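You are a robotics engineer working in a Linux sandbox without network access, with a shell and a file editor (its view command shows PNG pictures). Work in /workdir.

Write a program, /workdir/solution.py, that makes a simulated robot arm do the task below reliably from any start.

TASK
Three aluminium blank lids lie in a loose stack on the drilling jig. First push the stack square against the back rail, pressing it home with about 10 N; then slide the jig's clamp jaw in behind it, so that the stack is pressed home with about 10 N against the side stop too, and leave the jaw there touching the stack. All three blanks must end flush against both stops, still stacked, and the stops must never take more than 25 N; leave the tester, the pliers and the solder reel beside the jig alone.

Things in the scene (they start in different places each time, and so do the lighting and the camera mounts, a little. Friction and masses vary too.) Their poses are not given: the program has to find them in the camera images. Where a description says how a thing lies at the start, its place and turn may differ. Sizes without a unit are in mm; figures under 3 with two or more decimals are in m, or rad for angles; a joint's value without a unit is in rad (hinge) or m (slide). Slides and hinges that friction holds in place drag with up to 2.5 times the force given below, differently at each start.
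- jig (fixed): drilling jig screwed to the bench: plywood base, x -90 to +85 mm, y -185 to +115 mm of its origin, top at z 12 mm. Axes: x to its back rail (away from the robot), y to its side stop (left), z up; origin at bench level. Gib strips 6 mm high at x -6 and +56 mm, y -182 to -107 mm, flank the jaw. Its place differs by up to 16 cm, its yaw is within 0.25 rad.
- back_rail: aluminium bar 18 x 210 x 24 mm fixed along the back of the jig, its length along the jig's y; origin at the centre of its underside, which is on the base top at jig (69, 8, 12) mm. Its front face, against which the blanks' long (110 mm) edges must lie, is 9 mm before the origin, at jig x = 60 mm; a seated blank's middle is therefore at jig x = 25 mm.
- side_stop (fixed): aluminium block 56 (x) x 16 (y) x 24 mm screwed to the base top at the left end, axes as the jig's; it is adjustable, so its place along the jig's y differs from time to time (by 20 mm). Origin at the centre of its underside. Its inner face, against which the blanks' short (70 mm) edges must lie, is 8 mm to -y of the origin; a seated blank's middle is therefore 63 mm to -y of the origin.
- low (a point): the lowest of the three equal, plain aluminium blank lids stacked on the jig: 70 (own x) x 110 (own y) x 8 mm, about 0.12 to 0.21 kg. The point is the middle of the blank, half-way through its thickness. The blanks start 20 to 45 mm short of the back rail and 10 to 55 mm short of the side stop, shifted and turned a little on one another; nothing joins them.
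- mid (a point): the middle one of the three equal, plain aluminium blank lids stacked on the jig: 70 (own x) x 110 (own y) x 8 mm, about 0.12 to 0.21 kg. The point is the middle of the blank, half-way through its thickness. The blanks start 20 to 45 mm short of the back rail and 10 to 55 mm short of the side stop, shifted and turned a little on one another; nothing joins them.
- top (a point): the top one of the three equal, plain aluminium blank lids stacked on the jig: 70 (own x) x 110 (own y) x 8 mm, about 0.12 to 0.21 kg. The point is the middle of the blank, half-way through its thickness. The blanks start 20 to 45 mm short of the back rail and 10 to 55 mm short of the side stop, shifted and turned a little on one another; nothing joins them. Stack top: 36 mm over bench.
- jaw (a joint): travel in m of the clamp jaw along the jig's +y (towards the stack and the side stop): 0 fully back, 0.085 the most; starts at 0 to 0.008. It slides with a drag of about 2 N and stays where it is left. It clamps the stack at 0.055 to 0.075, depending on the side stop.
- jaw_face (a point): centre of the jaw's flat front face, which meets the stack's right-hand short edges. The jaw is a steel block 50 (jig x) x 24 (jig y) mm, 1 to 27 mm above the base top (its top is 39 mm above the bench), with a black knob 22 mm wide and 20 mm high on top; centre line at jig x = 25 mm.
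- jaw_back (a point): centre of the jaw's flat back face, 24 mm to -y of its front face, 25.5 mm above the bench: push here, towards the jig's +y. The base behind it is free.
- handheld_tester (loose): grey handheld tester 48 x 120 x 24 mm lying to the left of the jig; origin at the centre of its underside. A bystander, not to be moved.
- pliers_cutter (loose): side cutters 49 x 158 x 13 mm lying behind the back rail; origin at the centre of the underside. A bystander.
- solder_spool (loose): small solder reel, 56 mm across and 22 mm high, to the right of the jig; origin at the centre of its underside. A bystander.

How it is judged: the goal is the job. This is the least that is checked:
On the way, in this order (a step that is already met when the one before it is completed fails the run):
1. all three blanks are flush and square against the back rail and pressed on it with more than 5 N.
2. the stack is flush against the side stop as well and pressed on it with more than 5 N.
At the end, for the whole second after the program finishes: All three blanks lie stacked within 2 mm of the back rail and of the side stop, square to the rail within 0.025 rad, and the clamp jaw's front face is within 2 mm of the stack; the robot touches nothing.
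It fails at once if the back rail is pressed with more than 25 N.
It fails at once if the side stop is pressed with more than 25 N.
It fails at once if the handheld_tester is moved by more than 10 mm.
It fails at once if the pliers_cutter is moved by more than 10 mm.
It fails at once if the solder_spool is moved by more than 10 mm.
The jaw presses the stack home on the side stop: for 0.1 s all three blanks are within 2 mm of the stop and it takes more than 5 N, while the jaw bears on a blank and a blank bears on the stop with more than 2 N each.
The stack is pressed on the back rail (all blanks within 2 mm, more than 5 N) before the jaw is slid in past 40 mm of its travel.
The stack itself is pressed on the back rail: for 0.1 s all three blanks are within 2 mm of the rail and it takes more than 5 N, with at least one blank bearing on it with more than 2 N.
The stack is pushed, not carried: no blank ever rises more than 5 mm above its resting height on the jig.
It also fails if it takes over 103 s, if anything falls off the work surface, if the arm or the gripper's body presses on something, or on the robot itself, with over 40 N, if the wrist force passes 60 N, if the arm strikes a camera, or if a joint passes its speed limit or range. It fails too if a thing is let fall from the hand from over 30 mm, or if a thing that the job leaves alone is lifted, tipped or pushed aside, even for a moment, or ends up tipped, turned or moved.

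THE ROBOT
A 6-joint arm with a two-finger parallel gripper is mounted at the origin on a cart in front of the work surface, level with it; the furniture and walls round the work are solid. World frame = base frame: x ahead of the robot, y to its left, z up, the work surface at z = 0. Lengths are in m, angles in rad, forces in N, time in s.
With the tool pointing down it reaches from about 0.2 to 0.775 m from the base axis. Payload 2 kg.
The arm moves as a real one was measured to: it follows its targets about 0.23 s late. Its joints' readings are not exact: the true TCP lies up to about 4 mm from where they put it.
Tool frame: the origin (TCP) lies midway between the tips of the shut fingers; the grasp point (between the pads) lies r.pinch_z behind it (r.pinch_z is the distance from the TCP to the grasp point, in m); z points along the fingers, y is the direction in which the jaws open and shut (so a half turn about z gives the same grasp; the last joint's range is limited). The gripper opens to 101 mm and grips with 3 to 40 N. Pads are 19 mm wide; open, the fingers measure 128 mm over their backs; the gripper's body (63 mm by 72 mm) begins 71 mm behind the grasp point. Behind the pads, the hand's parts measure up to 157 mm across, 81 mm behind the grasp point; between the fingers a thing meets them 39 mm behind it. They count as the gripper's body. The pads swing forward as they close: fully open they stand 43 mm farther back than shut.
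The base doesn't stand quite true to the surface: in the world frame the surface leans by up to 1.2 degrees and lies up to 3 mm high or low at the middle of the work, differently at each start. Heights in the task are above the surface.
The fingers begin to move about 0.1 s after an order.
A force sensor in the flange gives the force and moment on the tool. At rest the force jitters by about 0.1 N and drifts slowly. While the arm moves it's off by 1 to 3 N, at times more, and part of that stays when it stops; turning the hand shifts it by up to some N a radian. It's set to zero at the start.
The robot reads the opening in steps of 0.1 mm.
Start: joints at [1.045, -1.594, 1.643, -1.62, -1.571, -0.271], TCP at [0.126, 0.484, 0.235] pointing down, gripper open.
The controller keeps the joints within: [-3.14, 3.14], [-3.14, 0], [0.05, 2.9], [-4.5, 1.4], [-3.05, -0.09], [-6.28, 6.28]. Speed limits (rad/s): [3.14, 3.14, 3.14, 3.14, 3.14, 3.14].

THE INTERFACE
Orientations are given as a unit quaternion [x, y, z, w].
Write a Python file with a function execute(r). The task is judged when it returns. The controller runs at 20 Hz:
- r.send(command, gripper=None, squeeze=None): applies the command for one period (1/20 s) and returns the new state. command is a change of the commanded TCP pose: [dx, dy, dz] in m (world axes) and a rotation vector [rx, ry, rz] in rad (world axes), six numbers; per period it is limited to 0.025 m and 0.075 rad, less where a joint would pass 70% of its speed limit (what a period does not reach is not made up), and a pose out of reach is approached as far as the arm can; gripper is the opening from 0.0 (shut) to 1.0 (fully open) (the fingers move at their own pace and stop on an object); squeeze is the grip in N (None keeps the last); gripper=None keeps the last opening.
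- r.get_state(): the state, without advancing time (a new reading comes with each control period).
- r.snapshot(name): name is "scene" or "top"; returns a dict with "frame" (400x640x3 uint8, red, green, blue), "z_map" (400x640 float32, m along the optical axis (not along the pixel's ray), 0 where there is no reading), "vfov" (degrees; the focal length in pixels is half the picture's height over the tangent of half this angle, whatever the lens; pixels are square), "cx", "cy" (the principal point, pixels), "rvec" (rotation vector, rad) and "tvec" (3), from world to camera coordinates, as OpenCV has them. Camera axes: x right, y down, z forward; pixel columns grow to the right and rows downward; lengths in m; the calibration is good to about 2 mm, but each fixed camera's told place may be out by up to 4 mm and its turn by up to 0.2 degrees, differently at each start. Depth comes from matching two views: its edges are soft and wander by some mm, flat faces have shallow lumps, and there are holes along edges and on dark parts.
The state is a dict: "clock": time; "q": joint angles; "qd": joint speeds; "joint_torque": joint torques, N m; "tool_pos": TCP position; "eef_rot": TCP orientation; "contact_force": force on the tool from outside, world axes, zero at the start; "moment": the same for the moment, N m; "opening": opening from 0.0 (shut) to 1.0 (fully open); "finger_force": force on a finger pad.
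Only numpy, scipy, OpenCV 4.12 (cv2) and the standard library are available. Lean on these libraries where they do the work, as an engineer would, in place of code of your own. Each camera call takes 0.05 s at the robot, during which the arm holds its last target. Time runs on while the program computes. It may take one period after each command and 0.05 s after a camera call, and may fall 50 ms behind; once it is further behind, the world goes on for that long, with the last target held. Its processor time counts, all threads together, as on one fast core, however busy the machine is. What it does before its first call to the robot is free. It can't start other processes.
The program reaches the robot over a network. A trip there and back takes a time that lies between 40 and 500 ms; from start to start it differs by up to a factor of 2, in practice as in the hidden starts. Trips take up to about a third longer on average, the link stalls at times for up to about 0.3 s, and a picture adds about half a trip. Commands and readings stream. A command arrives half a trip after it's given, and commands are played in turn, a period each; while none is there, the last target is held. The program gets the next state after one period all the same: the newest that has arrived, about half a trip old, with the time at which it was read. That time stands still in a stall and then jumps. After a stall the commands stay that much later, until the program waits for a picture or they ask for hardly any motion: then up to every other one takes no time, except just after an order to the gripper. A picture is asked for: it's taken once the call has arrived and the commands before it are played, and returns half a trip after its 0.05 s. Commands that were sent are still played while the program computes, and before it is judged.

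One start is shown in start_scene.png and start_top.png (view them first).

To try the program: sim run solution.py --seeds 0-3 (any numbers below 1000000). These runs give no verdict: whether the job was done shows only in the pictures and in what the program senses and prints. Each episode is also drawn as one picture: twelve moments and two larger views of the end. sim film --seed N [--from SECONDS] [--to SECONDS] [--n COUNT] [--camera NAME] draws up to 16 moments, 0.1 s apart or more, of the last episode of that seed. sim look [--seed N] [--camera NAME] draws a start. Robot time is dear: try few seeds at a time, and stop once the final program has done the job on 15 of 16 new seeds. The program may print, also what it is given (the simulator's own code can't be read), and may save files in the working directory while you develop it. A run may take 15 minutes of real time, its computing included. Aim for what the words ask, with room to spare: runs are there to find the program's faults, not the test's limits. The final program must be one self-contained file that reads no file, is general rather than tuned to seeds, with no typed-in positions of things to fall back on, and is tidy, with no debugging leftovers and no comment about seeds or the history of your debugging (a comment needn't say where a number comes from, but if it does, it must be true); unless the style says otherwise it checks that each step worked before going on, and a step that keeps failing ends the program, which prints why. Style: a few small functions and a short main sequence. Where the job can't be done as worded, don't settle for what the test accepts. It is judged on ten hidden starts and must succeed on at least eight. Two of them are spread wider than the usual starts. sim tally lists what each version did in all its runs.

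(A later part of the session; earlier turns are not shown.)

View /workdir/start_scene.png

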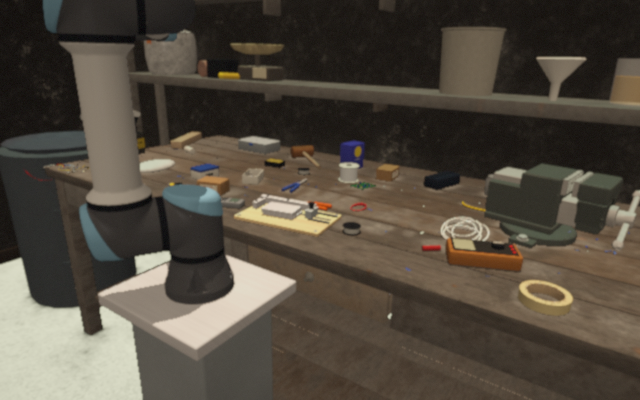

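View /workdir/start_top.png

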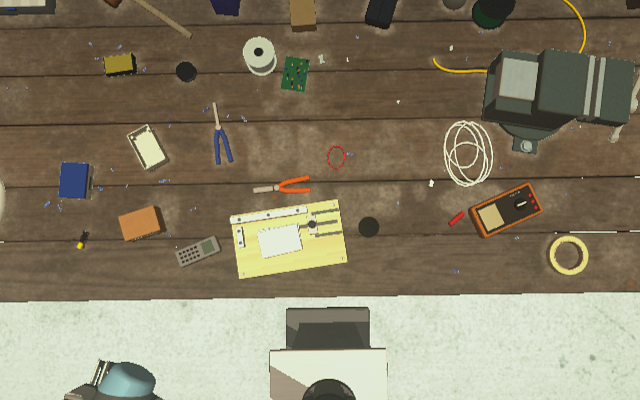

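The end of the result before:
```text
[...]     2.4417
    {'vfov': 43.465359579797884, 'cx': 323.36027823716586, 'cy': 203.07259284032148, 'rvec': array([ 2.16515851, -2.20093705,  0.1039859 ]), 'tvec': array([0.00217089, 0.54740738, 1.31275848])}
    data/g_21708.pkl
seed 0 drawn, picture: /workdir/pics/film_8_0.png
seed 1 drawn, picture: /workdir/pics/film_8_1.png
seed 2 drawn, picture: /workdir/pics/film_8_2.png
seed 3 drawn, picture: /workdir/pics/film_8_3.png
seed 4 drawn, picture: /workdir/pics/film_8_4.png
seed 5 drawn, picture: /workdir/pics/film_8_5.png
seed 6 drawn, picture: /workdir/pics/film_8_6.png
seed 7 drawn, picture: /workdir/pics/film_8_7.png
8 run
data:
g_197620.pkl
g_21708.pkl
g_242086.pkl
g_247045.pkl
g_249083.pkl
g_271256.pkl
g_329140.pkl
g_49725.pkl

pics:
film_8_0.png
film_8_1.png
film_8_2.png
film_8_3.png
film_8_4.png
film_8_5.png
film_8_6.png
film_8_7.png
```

```bash
cd /workdir; i=0; for n in 271256 197620 329140 249083 247045 242086 49725 21708; do mv data/g_$n.pkl data/s$i.pkl; i=$((i+1)); done
cat > v.py <<'E'
import numpy as np,cv2,pickle
def cloud(s,z):
    f=200/np.tan(np.radians(s['vfov'])/2); v,u=np.mgrid[:400,:640]
    P=np.dstack([(u-s['cx'])/f*z,(v-s['cy'])/f*z,z]); R=cv2.Rodrigues(s['rvec'])[0]
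    return (P-s['tvec'])@R
rows=[]
for i in range(8):
    d=pickle.load(open(f'data/s{i}.pkl','rb')); s=d['top'][0]
    zs=np.array([t['z_map'] for t in d['top']]); ok=(zs>0).all(0)
    print(i,np.median(zs.std(0)[ok]), np.array([t['frame'] for t in d['top']]).std(0).mean(), -s['tvec']@cv2.Rodrigues(s['rvec'])[0],-d['scene'][0]['tvec']@cv2.Rodrigues(d['scene'][0]['rvec'])[0])
    z=zs.sum(0)/np.maximum((zs>0).sum(0),1)
    W=cloud(s,z)
    hsv=cv2.cvtColor(s['frame'],cv2.COLOR_RGB2HSV)
    m=((hsv[...,0]>18)&(hsv[...,0]<38)&(hsv[...,1]>60)&(hsv[...,2]>150)).astype('u1')
    n,l,st,c=cv2.connectedComponentsWithStats(m); k=1+st[1:,4].argmax(); u,v=c[k].astype(int)
    sl=np.s_[v-50:v+50,u-70:u+70]
    a=cv2.resize(s['frame'][sl][...,::-1],None,fx=5,fy=5,interpolation=cv2.INTER_NEAREST)
    h=cv2.applyColorMap(np.clip((W[...,2][sl]+.01)/.07*255,0,255).astype('u1'),cv2.COLORMAP_TURBO);h[z[sl]==0]=0
    rows.append(np.hstack([a,cv2.resize(h,None,fx=5,fy=5,interpolation=cv2.INTER_NEAREST)]))
cv2.imwrite('a.png',np.vstack(rows[:3]));cv2.imwrite('b.png',np.vstack(rows[3:6]))
cv2.imwrite('c.png',np.vstack([np.hstack([pickle.load(open(f'data/s{i}.pkl','rb'))['top'][0]['frame'][...,::-1] for i in (j,j+1)]) for j in (0,2,4,6)]))
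E
python3 v.py
```

View /workdir/a.png

View /workdir/b.png

View /workdir/c.png

View /workdir/pics/film_8_0.png

```text
0 0.0027898098 0.7074721312106093 [0.44357029 0.01643285 1.36344304] [-0.53585103 -0.72615272  0.4904421 ]
1 0.002815947 0.7101521759035233 [0.46784563 0.02165228 1.35926118] [-0.5122779  -0.70229293  0.51862514]
2 0.002901663 0.7191473405669424 [ 0.42499689 -0.00560562  1.38316463] [-0.5418013  -0.72947945  0.49142902]
3 0.0028638104 0.6994323387808805 [0.41800525 0.0051152  1.37477912] [-0.54097631 -0.71419056  0.48197843]
4 0.0027693096 0.6771152749566196 [0.46307071 0.02344945 1.35935525] [-0.51820335 -0.69805209  0.53820009]
5 0.0028836126 0.6774386356554166 [ 0.42143618 -0.0045794   1.38369293] [-0.52989468 -0.70269232  0.48497743]
6 0.0028723986 0.6797951078334119 [ 0.44934579 -0.00483644  1.38812942] [-0.5112085  -0.69630371  0.53644356]
7 0.002770082 0.6924990833257892 [0.43447946 0.0081536  1.35430997] [-0.55395247 -0.72348959  0.47291467]
```

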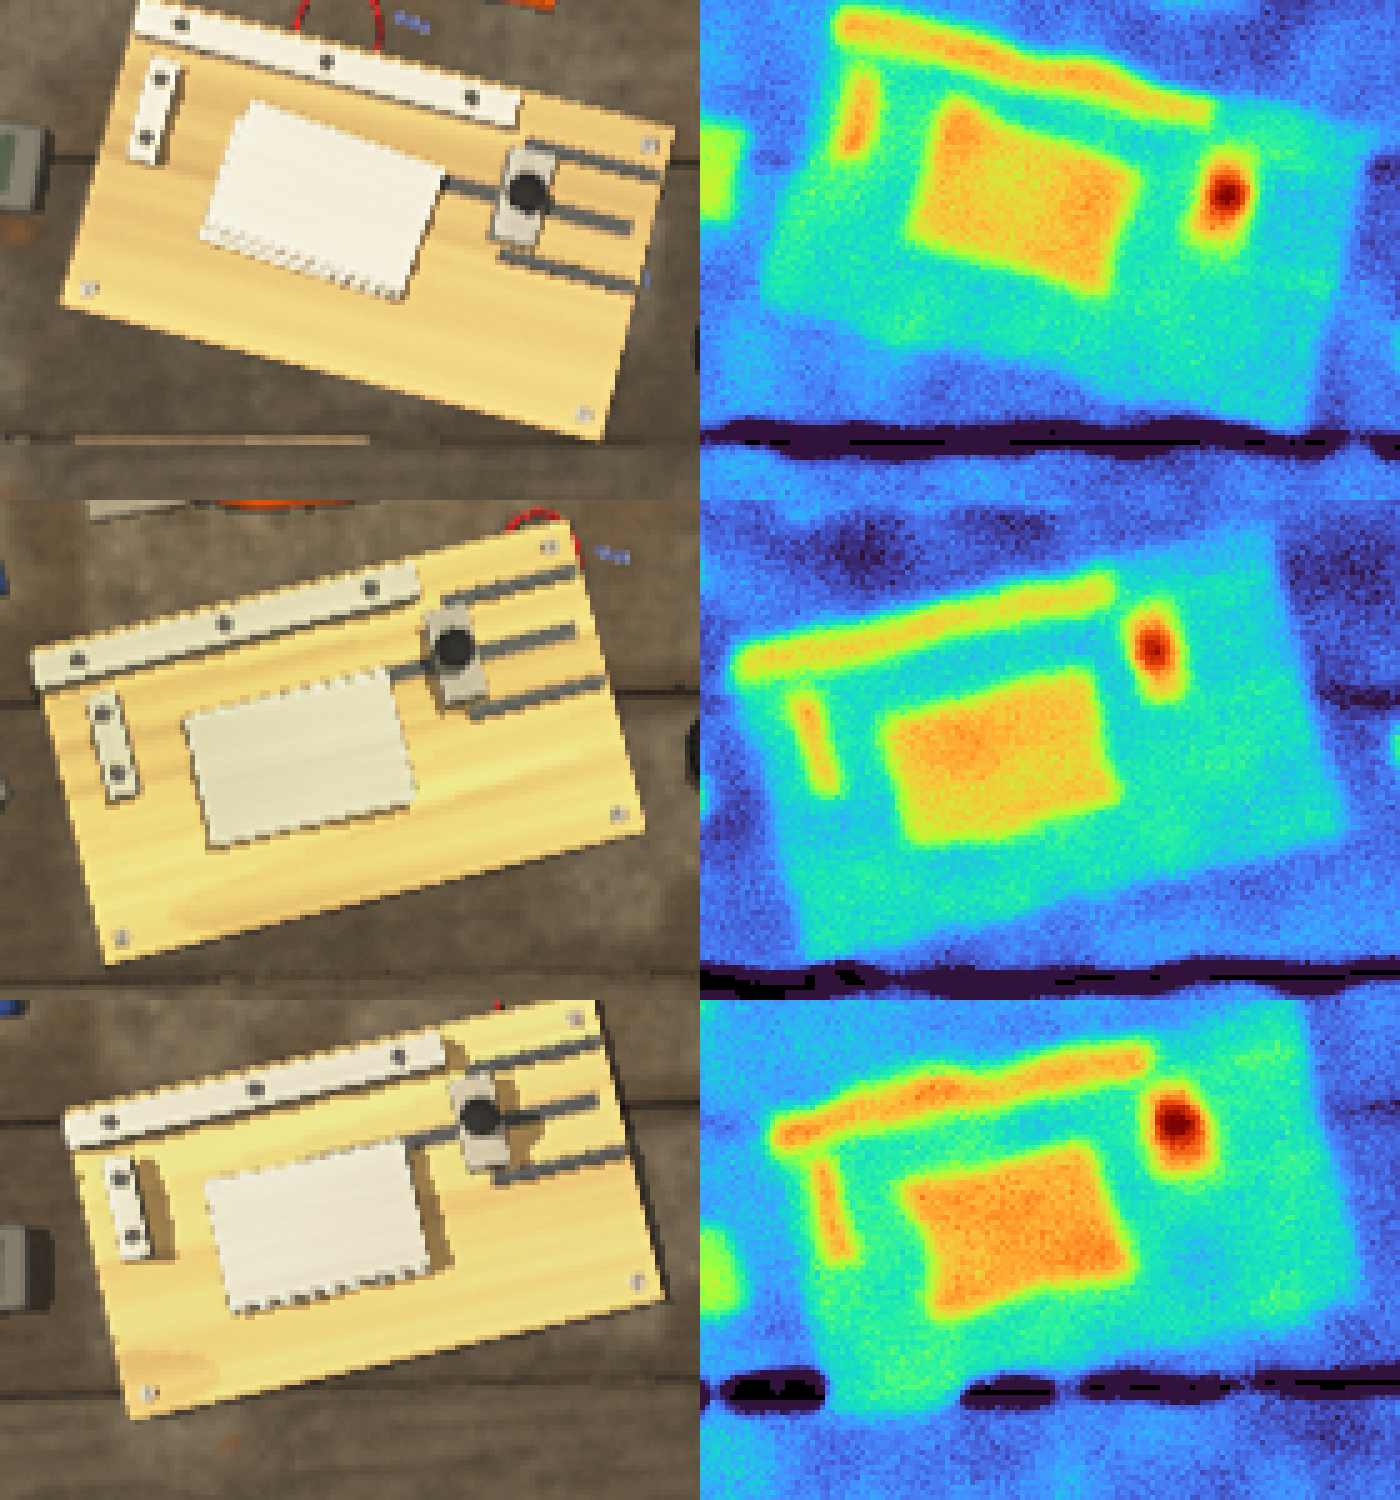

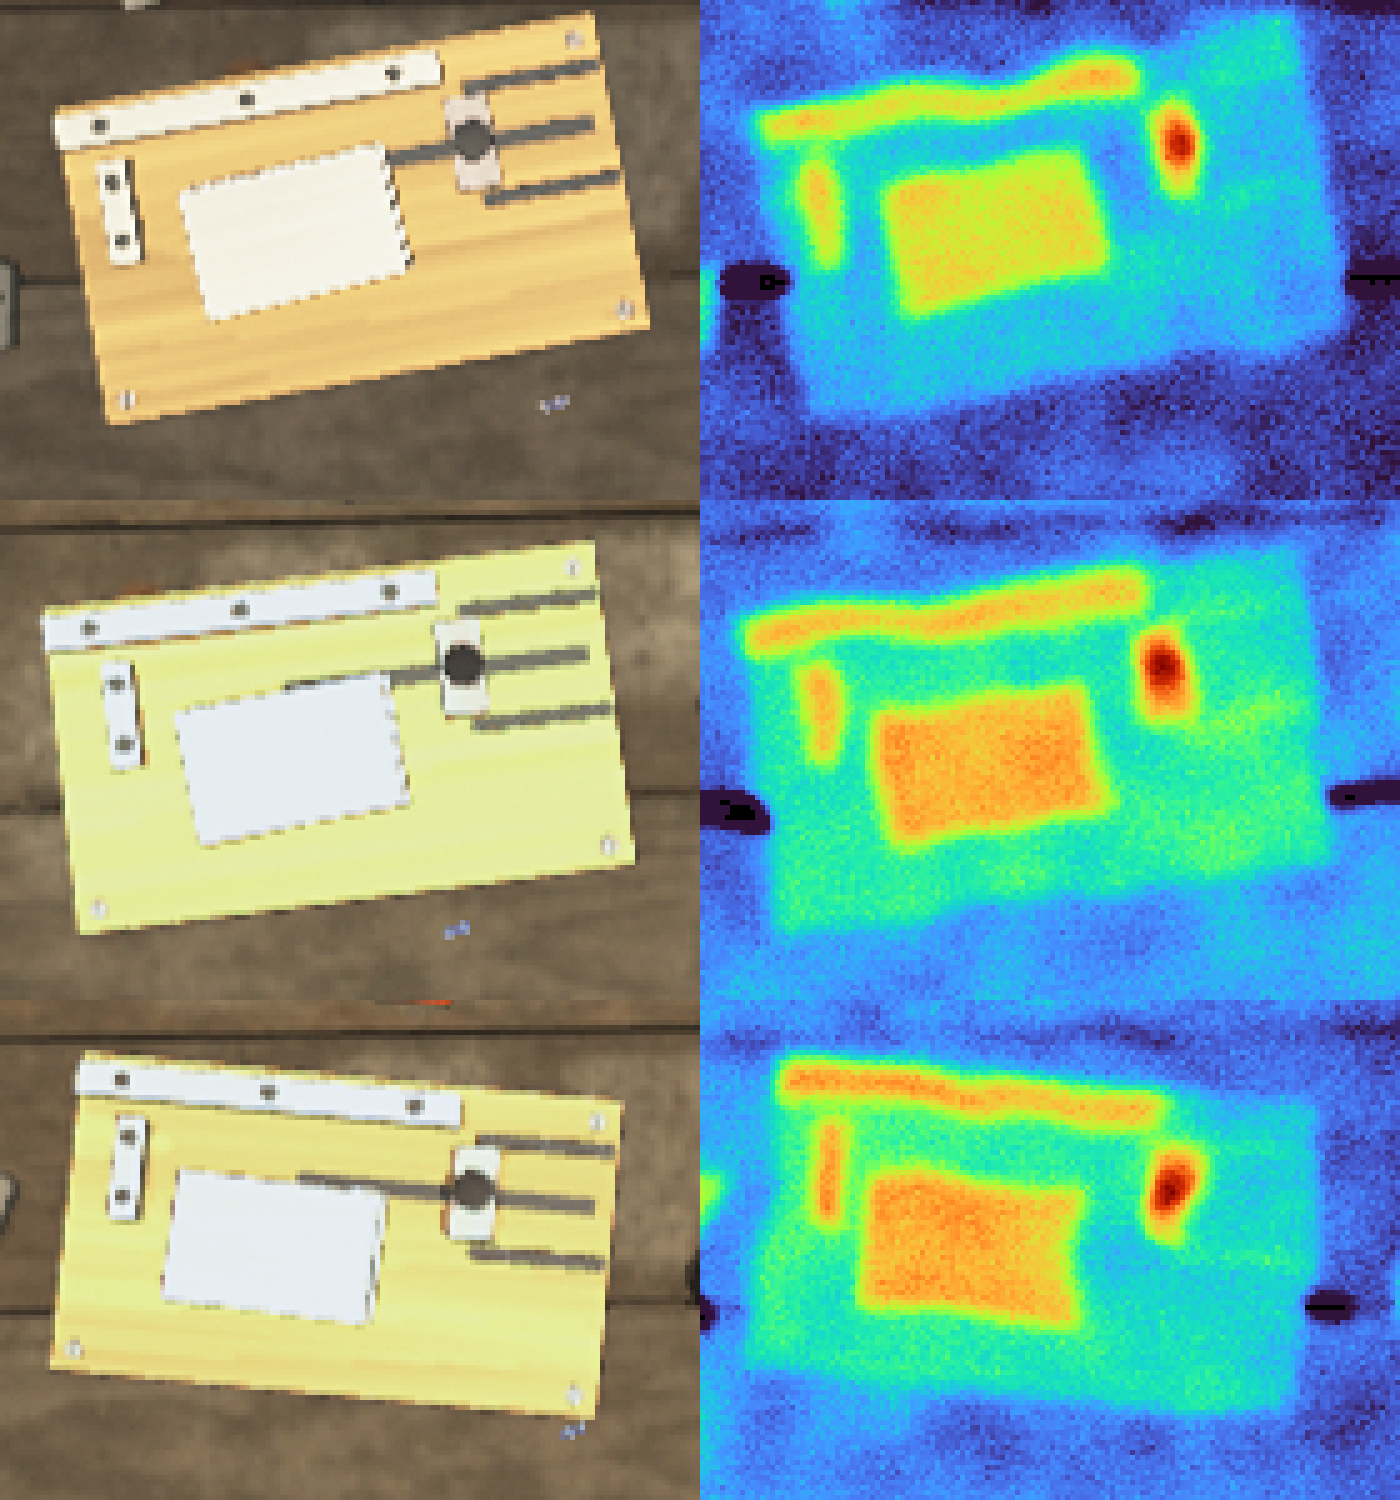

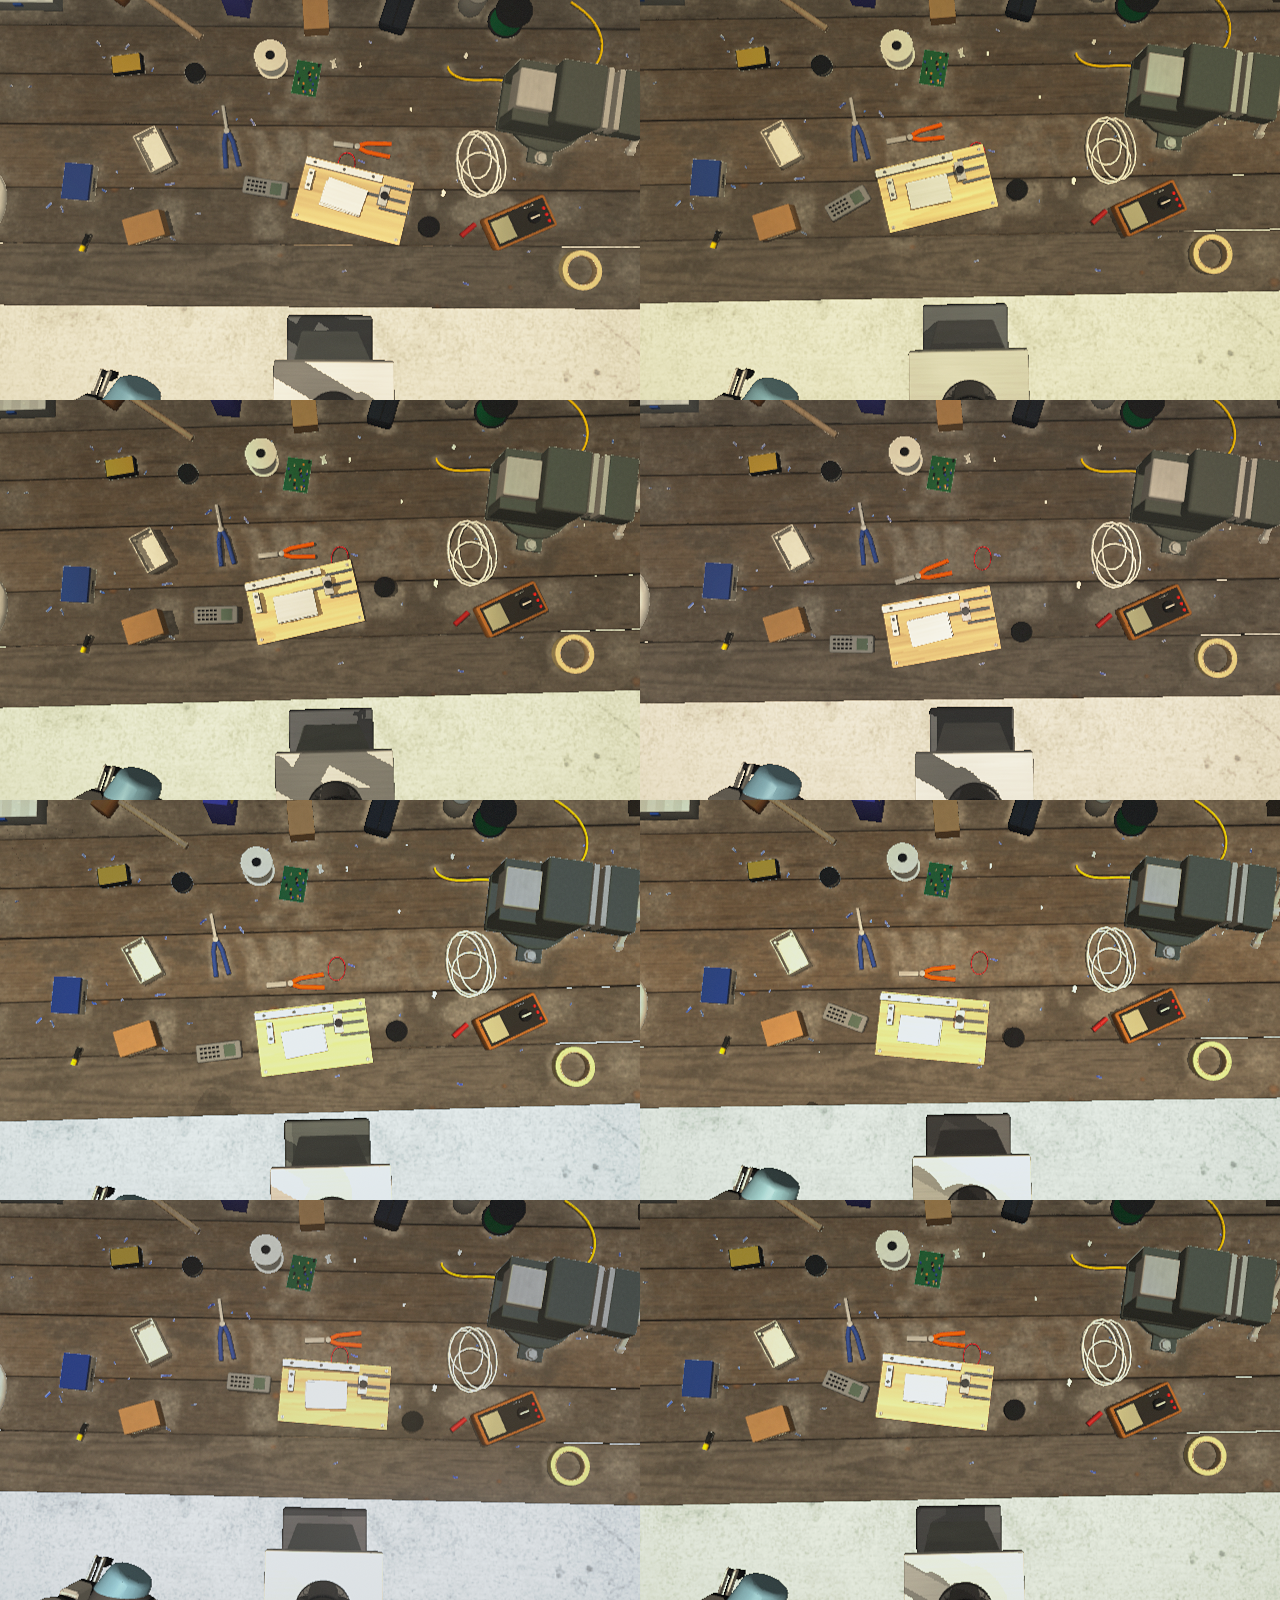

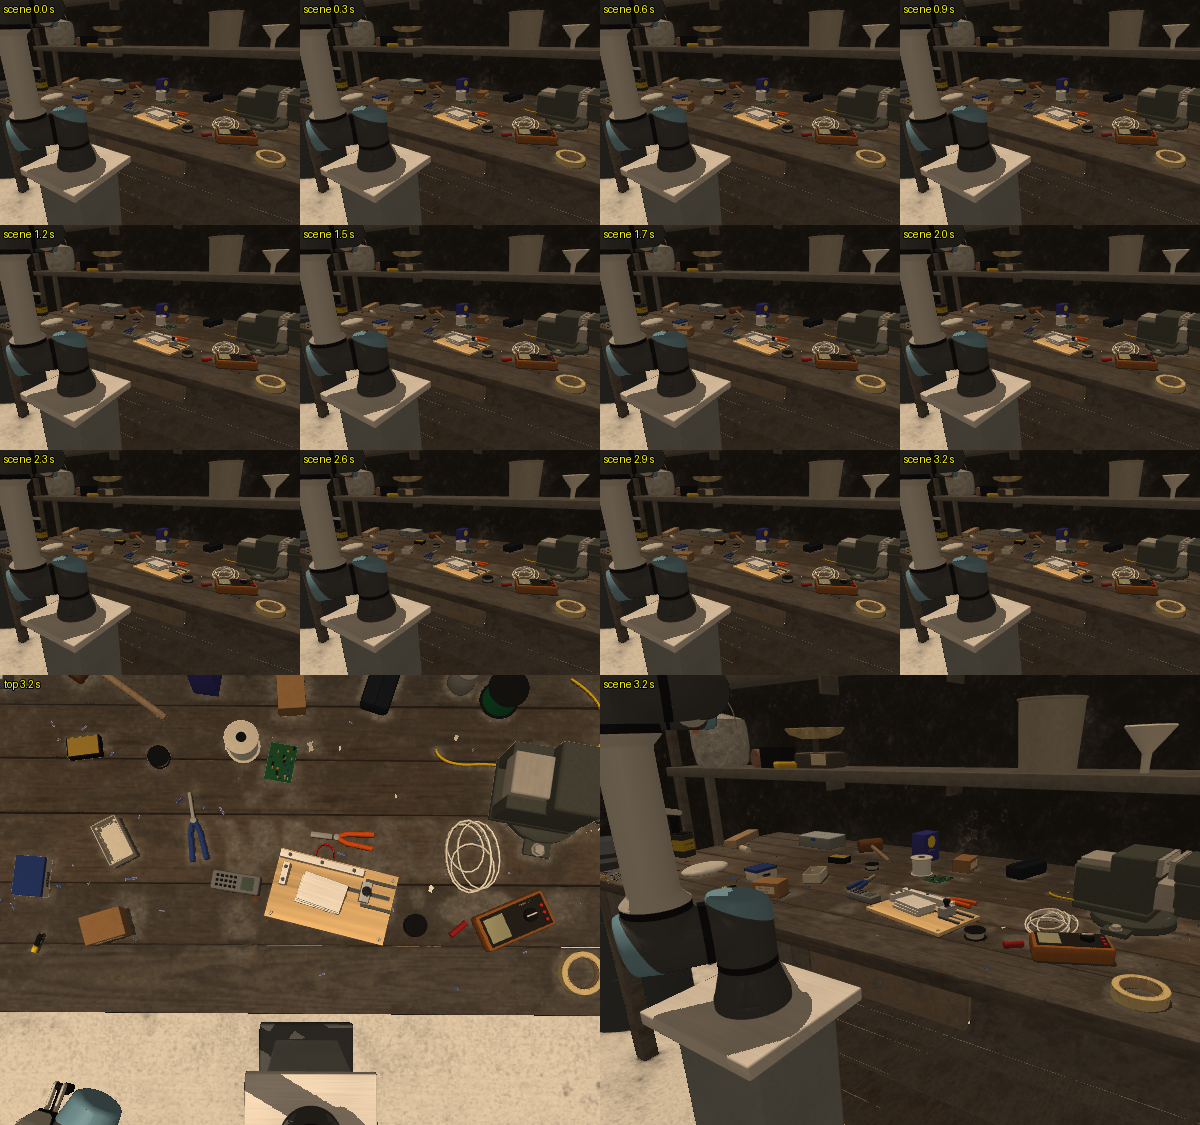

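```bash
cd /workdir; cat > vis.py <<'E'
import cv2
import numpy as np
from scipy import ndimage, optimize
from scipy.spatial.transform import Rotation

MM = 1e-3

# Jig geometry in the jig's frame, in mm. Boxes are (x0, x1, y0, y1).
BASE, BASE_TOP = (-90, 85, -185, 115), 12
RAIL, STACK_TOP = (60, 78, -97, 113), 36
BLANK_X, BLANK_Y = 70, 110
STOP_X, STOP_Y = 56, 16
JAW_LINE, JAW_Y, KNOB_WIDTH, KNOB_TOP = 25, 24, 22, 59


class StepFailed(Exception):
    """A step did not work and the job cannot go on."""


class Frame:
    """A frame on the bench; its own coordinates are in mm, the world's in m."""

    def __init__(self, origin, rot):
        self.origin, self.rot = np.asarray(origin, float), rot

    def world(self, p):
        return np.asarray(p) * MM @ self.rot.as_matrix().T + self.origin

    def local(self, p):
        return (p - self.origin) @ self.rot.as_matrix() / MM

    def moved(self, x, y, yaw):
        return Frame(self.world([x, y, 0]), self.rot * Rotation.from_euler("z", yaw))


class View:
    """The mean of a few pictures from the top camera."""

    def __init__(self, r, count):
        shots = [r.snapshot("top") for _ in range(count)]
        depths = np.array([s["z_map"] for s in shots])
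        self.depth = depths.sum(0) / np.maximum((depths > 0).sum(0), 1)
        self.rgb = np.mean([s["frame"] for s in shots], axis=0)
        s = shots[0]
        self.focal = self.depth.shape[0] / 2 / np.tan(np.radians(s["vfov"]) / 2)
        self.centre = np.array([s["cx"], s["cy"]])
        self.rot, self.shift = Rotation.from_rotvec(s["rvec"]).as_matrix(), np.asarray(s["tvec"])

    def cloud(self):
        """The world point seen by each pixel."""
        pixels = np.dstack(np.indices(self.depth.shape)[::-1])
        rays = np.dstack([(pixels - self.centre) / self.focal, np.ones_like(self.depth)])
        return (rays * self.depth[..., None] - self.shift) @ self.rot

    def sample(self, image, points):
        """The values of a one-channel image where the given world points appear."""
        p = points @ self.rot.T + self.shift
        uv = p[..., :2] / p[..., 2:] * self.focal + self.centre
        return ndimage.map_coordinates(image, [uv[..., 1], uv[..., 0]], np.float32, order=1)


def grid(box, z, step=1.0):
    """Points covering a box at height z; rows run along x, columns along y."""
    x, y = np.mgrid[box[0] + step / 2:box[1]:step, box[2] + step / 2:box[3]:step]
    return np.dstack([x, y, np.full_like(x, z)])


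def inside(p, box):
    return (p[..., 0] > box[0]) & (p[..., 0] < box[1]) & (p[..., 1] > box[2]) & (p[..., 1] < box[3])


def outline(box, z, grow):
    """Points round a box at height z, with each side moved out by grow."""
    x0, x1, y0, y1 = box
    xs, ys = np.arange(x0 + 3, x1 - 2, 2), np.arange(y0 + 3, y1 - 2, 2)
    return np.array([(x, y, z) for x in xs for y in (y0 - grow, y1 + grow)]
                    + [(x, y, z) for y in ys for x in (x0 - grow, x1 + grow)])

REACH = (250, 850, -500, 500)
def find_bench(view):
    """A frame in the bench's surface, which leans a little in the world."""
    p = view.cloud()[::3, ::3] / MM
    p = p[inside(p, REACH) & (abs(p[..., 2]) < 25)]
    terms = np.c_[p[:, :2], np.ones(len(p))]
    a, b, c = optimize.least_squares(lambda k: terms @ k - p[:, 2], np.zeros(3), loss="cauchy",
                                     f_scale=2.0, x_scale="jac").x
    return Frame([0, 0, c * MM], Rotation.from_rotvec([b, -a, 0]))


def find_jig(view):
    """The jig's frame: roughly from its relief, then finely from its edges in the picture."""
    bench = find_bench(view)
    height = np.where(view.depth > 0, bench.local(view.cloud())[..., 2], 0).clip(0, STACK_TOP)
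    model = grid(np.add(BASE, (-20, 20, -20, 20)), 0, 4.0)
    relief = np.select([inside(model, RAIL), inside(model, (-40, 25, -65, 35)), inside(model, BASE)],
                       [STACK_TOP, STACK_TOP - 8, BASE_TOP]).astype(np.float32)
    area, matches = grid(REACH, BASE_TOP, 4.0), []
    for yaw in np.arange(-0.45, 0.46, 0.03):
        seen = view.sample(height, bench.moved(0, 0, yaw).world(area))
        _, score, _, (col, row) = cv2.minMaxLoc(cv2.matchTemplate(seen, relief, cv2.TM_CCOEFF_NORMED))
        matches.append((score, *(area[row, col] - model[0, 0])[:2], yaw))
    score, *pose = max(matches)
    if score < 0.55:
        raise StepFailed("the jig is not to be seen")
    rough, grey = bench.moved(*pose), view.rgb.mean(2)
    edges = [(image, outline(box, z, -2), outline(box, z, 2))
             for image, box, z in ((grey, BASE, BASE_TOP), (view.rgb[..., 2].copy(), RAIL, STACK_TOP))]

    def misfit(k):
        jig = rough.moved(k[0], k[1], k[2] / 150)
        return sum(np.sum(view.sample(image, jig.world(outer)) - view.sample(image, jig.world(inner)))
                   for image, inner, outer in edges)

    k = optimize.brute(misfit, [(-12, 12)] * 3, Ns=9, finish=None)
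    k = optimize.minimize(misfit, k, method="Nelder-Mead",
                          options={"initial_simplex": k + np.eye(4, 3), "xatol": 0.02, "fatol": 1}).x
    print('score',score,k)
    return rough.moved(k[0], k[1], k[2] / 150)


def find_patch(view, jig, name, image, box, z, shape):
    """The middle (x, y) of the bright patch of this shape (a mask at 1 mm) within a box at height z."""
    area, template = grid(box, z), np.pad(shape, 5).astype(np.float32)
    scores = cv2.matchTemplate(view.sample(image, jig.world(area)), template, cv2.TM_CCOEFF_NORMED)
    _, score, _, (col, row) = cv2.minMaxLoc(scores)
    print(name, round(score,2))
    if score < 0.4:
        raise StepFailed(f"the {name} is not to be seen")
    return area[row, col, :2] + (np.array(template.shape) - 1) / 2


def find_parts(view, jig):
    """The stack's middle (x, y), and the y of the side stop's inner face and of the jaw's back."""
    blue = view.rgb[..., 2]
    wood = np.median(view.sample(blue, jig.world(grid(BASE, BASE_TOP, 4.0))))
    metal, dark = np.maximum(blue, wood), -view.rgb.mean(2)
    stack = find_patch(view, jig, "stack", metal, (BASE[0], RAIL[1], -125, BASE[3]), STACK_TOP,
                       np.ones((BLANK_X, BLANK_Y)))
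    stop = find_patch(view, jig, "side stop", metal, (-15, 64, 45, BASE[3]), STACK_TOP,
                      np.ones((STOP_X, STOP_Y)))
    knob = find_patch(view, jig, "jaw's knob", dark, (JAW_LINE - 20, JAW_LINE + 20, -150, 0), KNOB_TOP,
                      cv2.getStructuringElement(cv2.MORPH_ELLIPSE, (KNOB_WIDTH, KNOB_WIDTH)))
    print(stack,stop,knob)
    return stack, stop[1] - STOP_Y / 2, knob[1] - JAW_Y / 2
E
cat > tv.py <<'E'
from vis import *
import pickle,time
class R:
    def __init__(s,i): s.d=pickle.load(open(f'data/s{i}.pkl','rb'))['top']
    def snapshot(s,n): return s.d.pop()
ims=[]
for i in range(8):
    t=time.process_time();v=View(R(i),2); j=find_jig(v); print(i,j.origin,j.rot.as_euler('xyz',degrees=True)); st,sp,jw=find_parts(v,j);print(time.process_time()-t)
    g=grid((-100,100,-200,130),36,.5); im=np.dstack([v.sample(v.rgb[...,c],j.world(g)) for c in (2,1,0)]).astype('u1')
    for b in (RAIL,(st[0]-35,st[0]+35,st[1]-55,st[1]+55),(-3,53,sp,sp+16),(0,50,jw,jw+24)):
        cv2.rectangle(im,(int((b[2]+200)*2),int((b[0]+100)*2)),(int((b[3]+200)*2),int((b[1]+100)*2)),(0,0,255))
    ims.append(im[::-1,::-1])
cv2.imwrite('a.png',np.vstack([np.hstack(ims[i:i+2]) for i in (0,2,4,6)]))
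E
python3 tv.py
```

View /workdir/a.png

```text
score 0.840758740901947 [  6.66333315 -14.84550145  -9.37534907]
0 [0.58294359 0.11298984 0.00292271] [  0.58838541   0.18940961 -17.33113408]
stack 0.24
Traceback (most recent call last):
  File "/workdir/tv.py", line 8, in <module>
    t=time.process_time();v=View(R(i),2); j=find_jig(v); print(i,j.origin,j.rot.as_euler('xyz',degrees=True)); st,sp,jw=find_parts(v,j);print(time.process_time()-t)
                                                                                                                        ~~~~~~~~~~^^^^^
  File "/workdir/vis.py", line 137, in find_parts
    stack = find_patch(view, jig, "stack", metal, (BASE[0], RAIL[1], -125, BASE[3]), STACK_TOP,
  File "/workdir/vis.py", line 128, in find_patch
    raise StepFailed(f"the {name} is not to be seen")
vis.StepFailed: the stack is not to be seen
```

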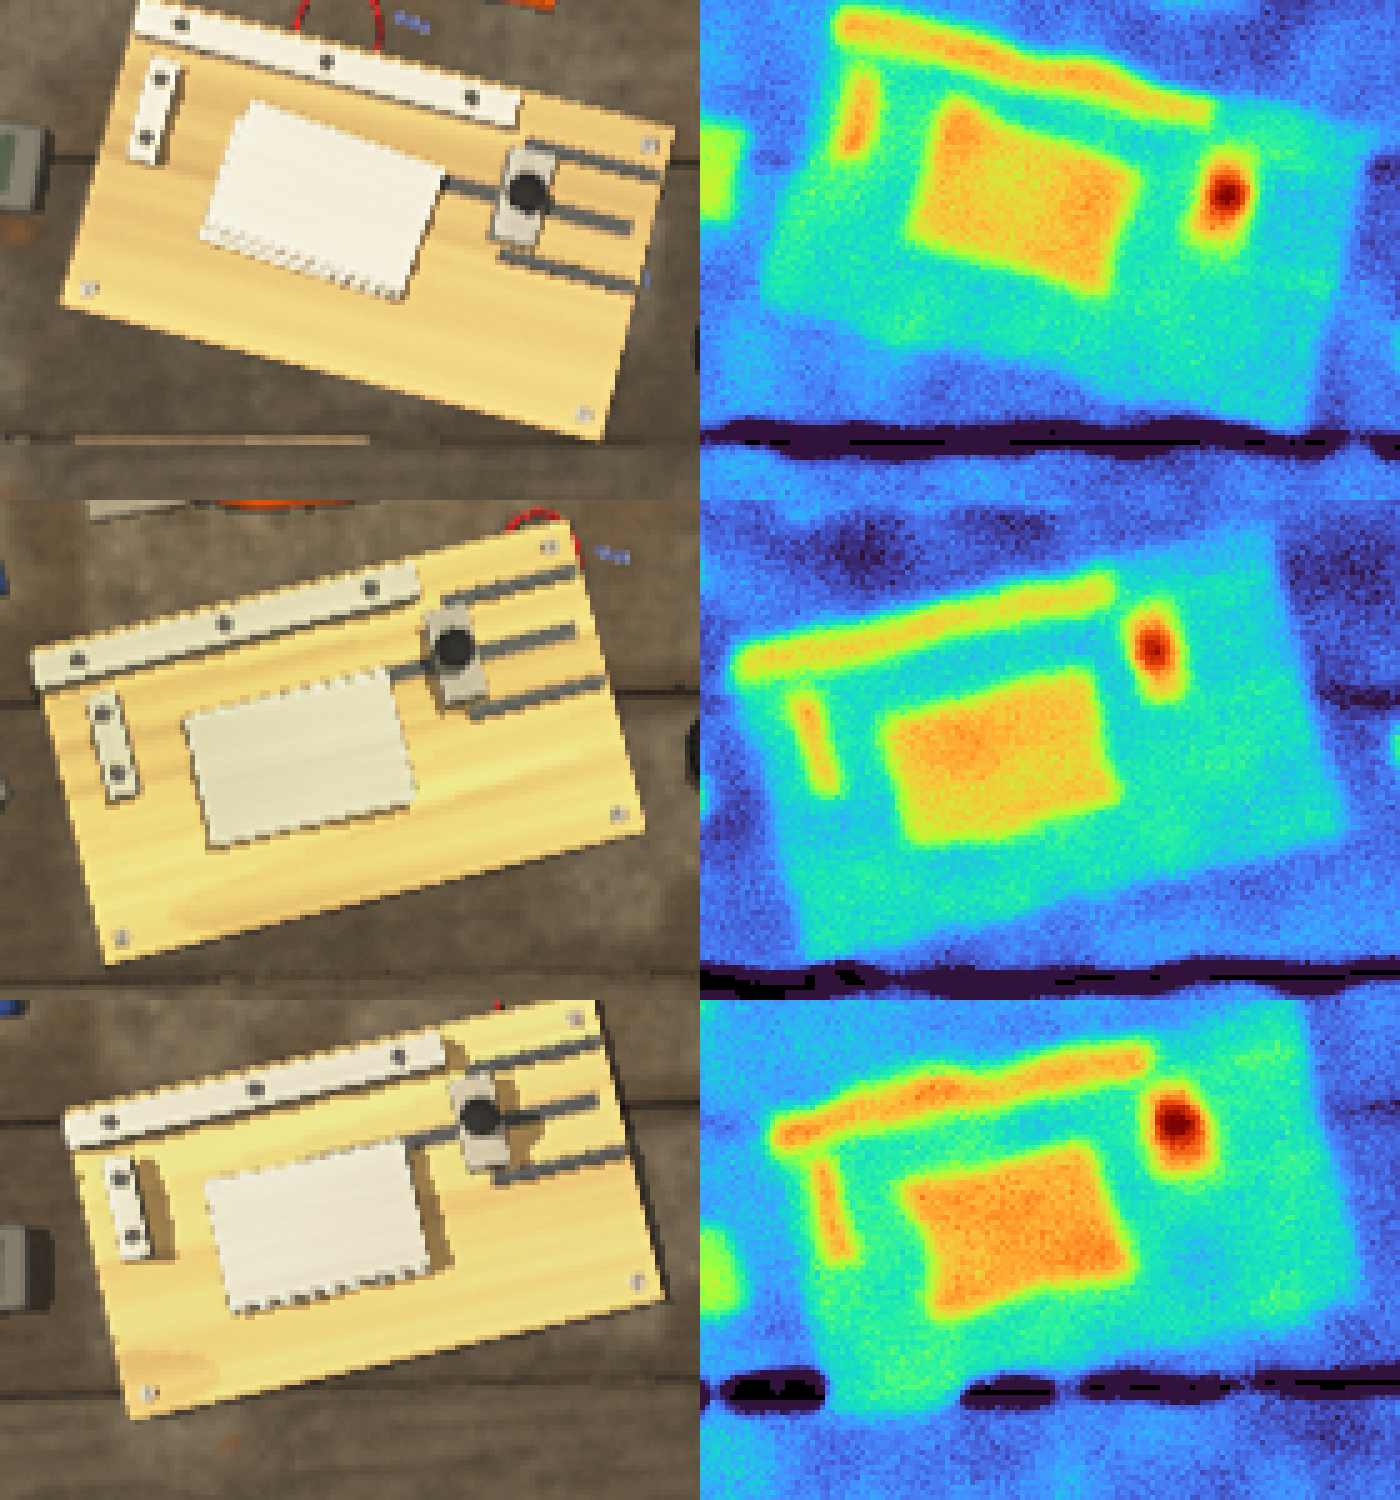

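```bash
cd /workdir; sed -i 's/score, \*pose = max(matches)/score, x, y, yaw = max(matches)/; s/bench.moved(\*pose)/bench.moved(0, 0, yaw).moved(x, y, 0)/' vis.py; python3 tv.py
```

View /workdir/a.png

```text
score 0.840758740901947 [-1.06705702 -3.00132346 -0.76871366]
0 [ 0.59228976 -0.01522539  0.00153859] [  0.59827856   0.15535693 -14.04380295]
stack 0.78
side stop 0.83
jaw's knob 0.83
[-4. -8.] [22. 91.] [  23. -113.]
0.26609537400000005
score 0.8507593274116516 [-2.17201477 -3.48789185  2.14534972]
1 [ 0.57815685  0.11661453 -0.00059819] [ 0.25022303  0.83432835 12.85339881]
stack 0.92
side stop 0.78
jaw's knob 0.78
[ -9. -14.] [22. 81.] [  23. -107.]
0.18204558000000004
score 0.8282773494720459 [-1.48781093 -1.54264576  2.34442147]
2 [0.55673144 0.10479376 0.0028841 ] [ 0.78819326 -0.41685145 11.20587607]
stack 0.92
side stop 0.76
jaw's knob 0.75
[-10.  -9.] [22. 89.] [  24. -109.]
0.17364551699999997
score 0.8322192430496216 [-1.24292071 -3.81231178  2.36069909]
3 [ 0.4869166   0.11523867 -0.00305664] [ 0.06815495 -1.06773548  9.49545249]
stack 0.84
side stop 0.81
jaw's knob 0.77
[-5. -5.] [22. 87.] [  24. -108.]
0.17793159800000002
score 0.8358678817749023 [ 3.3543288  -2.06136386  4.87411648]
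4 [0.4878416  0.07231396 0.00237962] [-0.09309588  0.85036306  5.29883127]
stack 0.83
side stop 0.8
jaw's knob 0.86
[-12. -10.] [22. 76.] [  24. -106.]
0.18055056000000014
score 0.8255521655082703 [-0.40219209 -6.23331927  1.68132844]
5 [0.50343738 0.13546135 0.00180772] [ 0.98298941  0.21935768 -6.23139164]
stack 0.88
side stop 0.81
jaw's knob 0.71
[-14.  -3.] [21. 80.] [  24. -107.]
0.17692643800000019
score 0.847686231136322 [ 1.07108927 -0.787086   -0.04599677]
6 [0.5828753  0.01328649 0.00647578] [ 0.01974412  0.68450618 -3.4551983 ]
stack 0.83
side stop 0.81
jaw's knob 0.79
[ -9. -12.] [22. 85.] [  23. -109.]
0.17622520700000033
score 0.8339141011238098 [-1.78001635  1.81986491  2.2880537 ]
7 [0.58832177 0.10398147 0.00885457] [ 1.10450208 -0.56175117 -7.7258095 ]
stack 0.87
side stop 0.79
jaw's knob 0.8
[-2. -9.] [22. 90.] [  23. -111.]
0.1764138970000002
```

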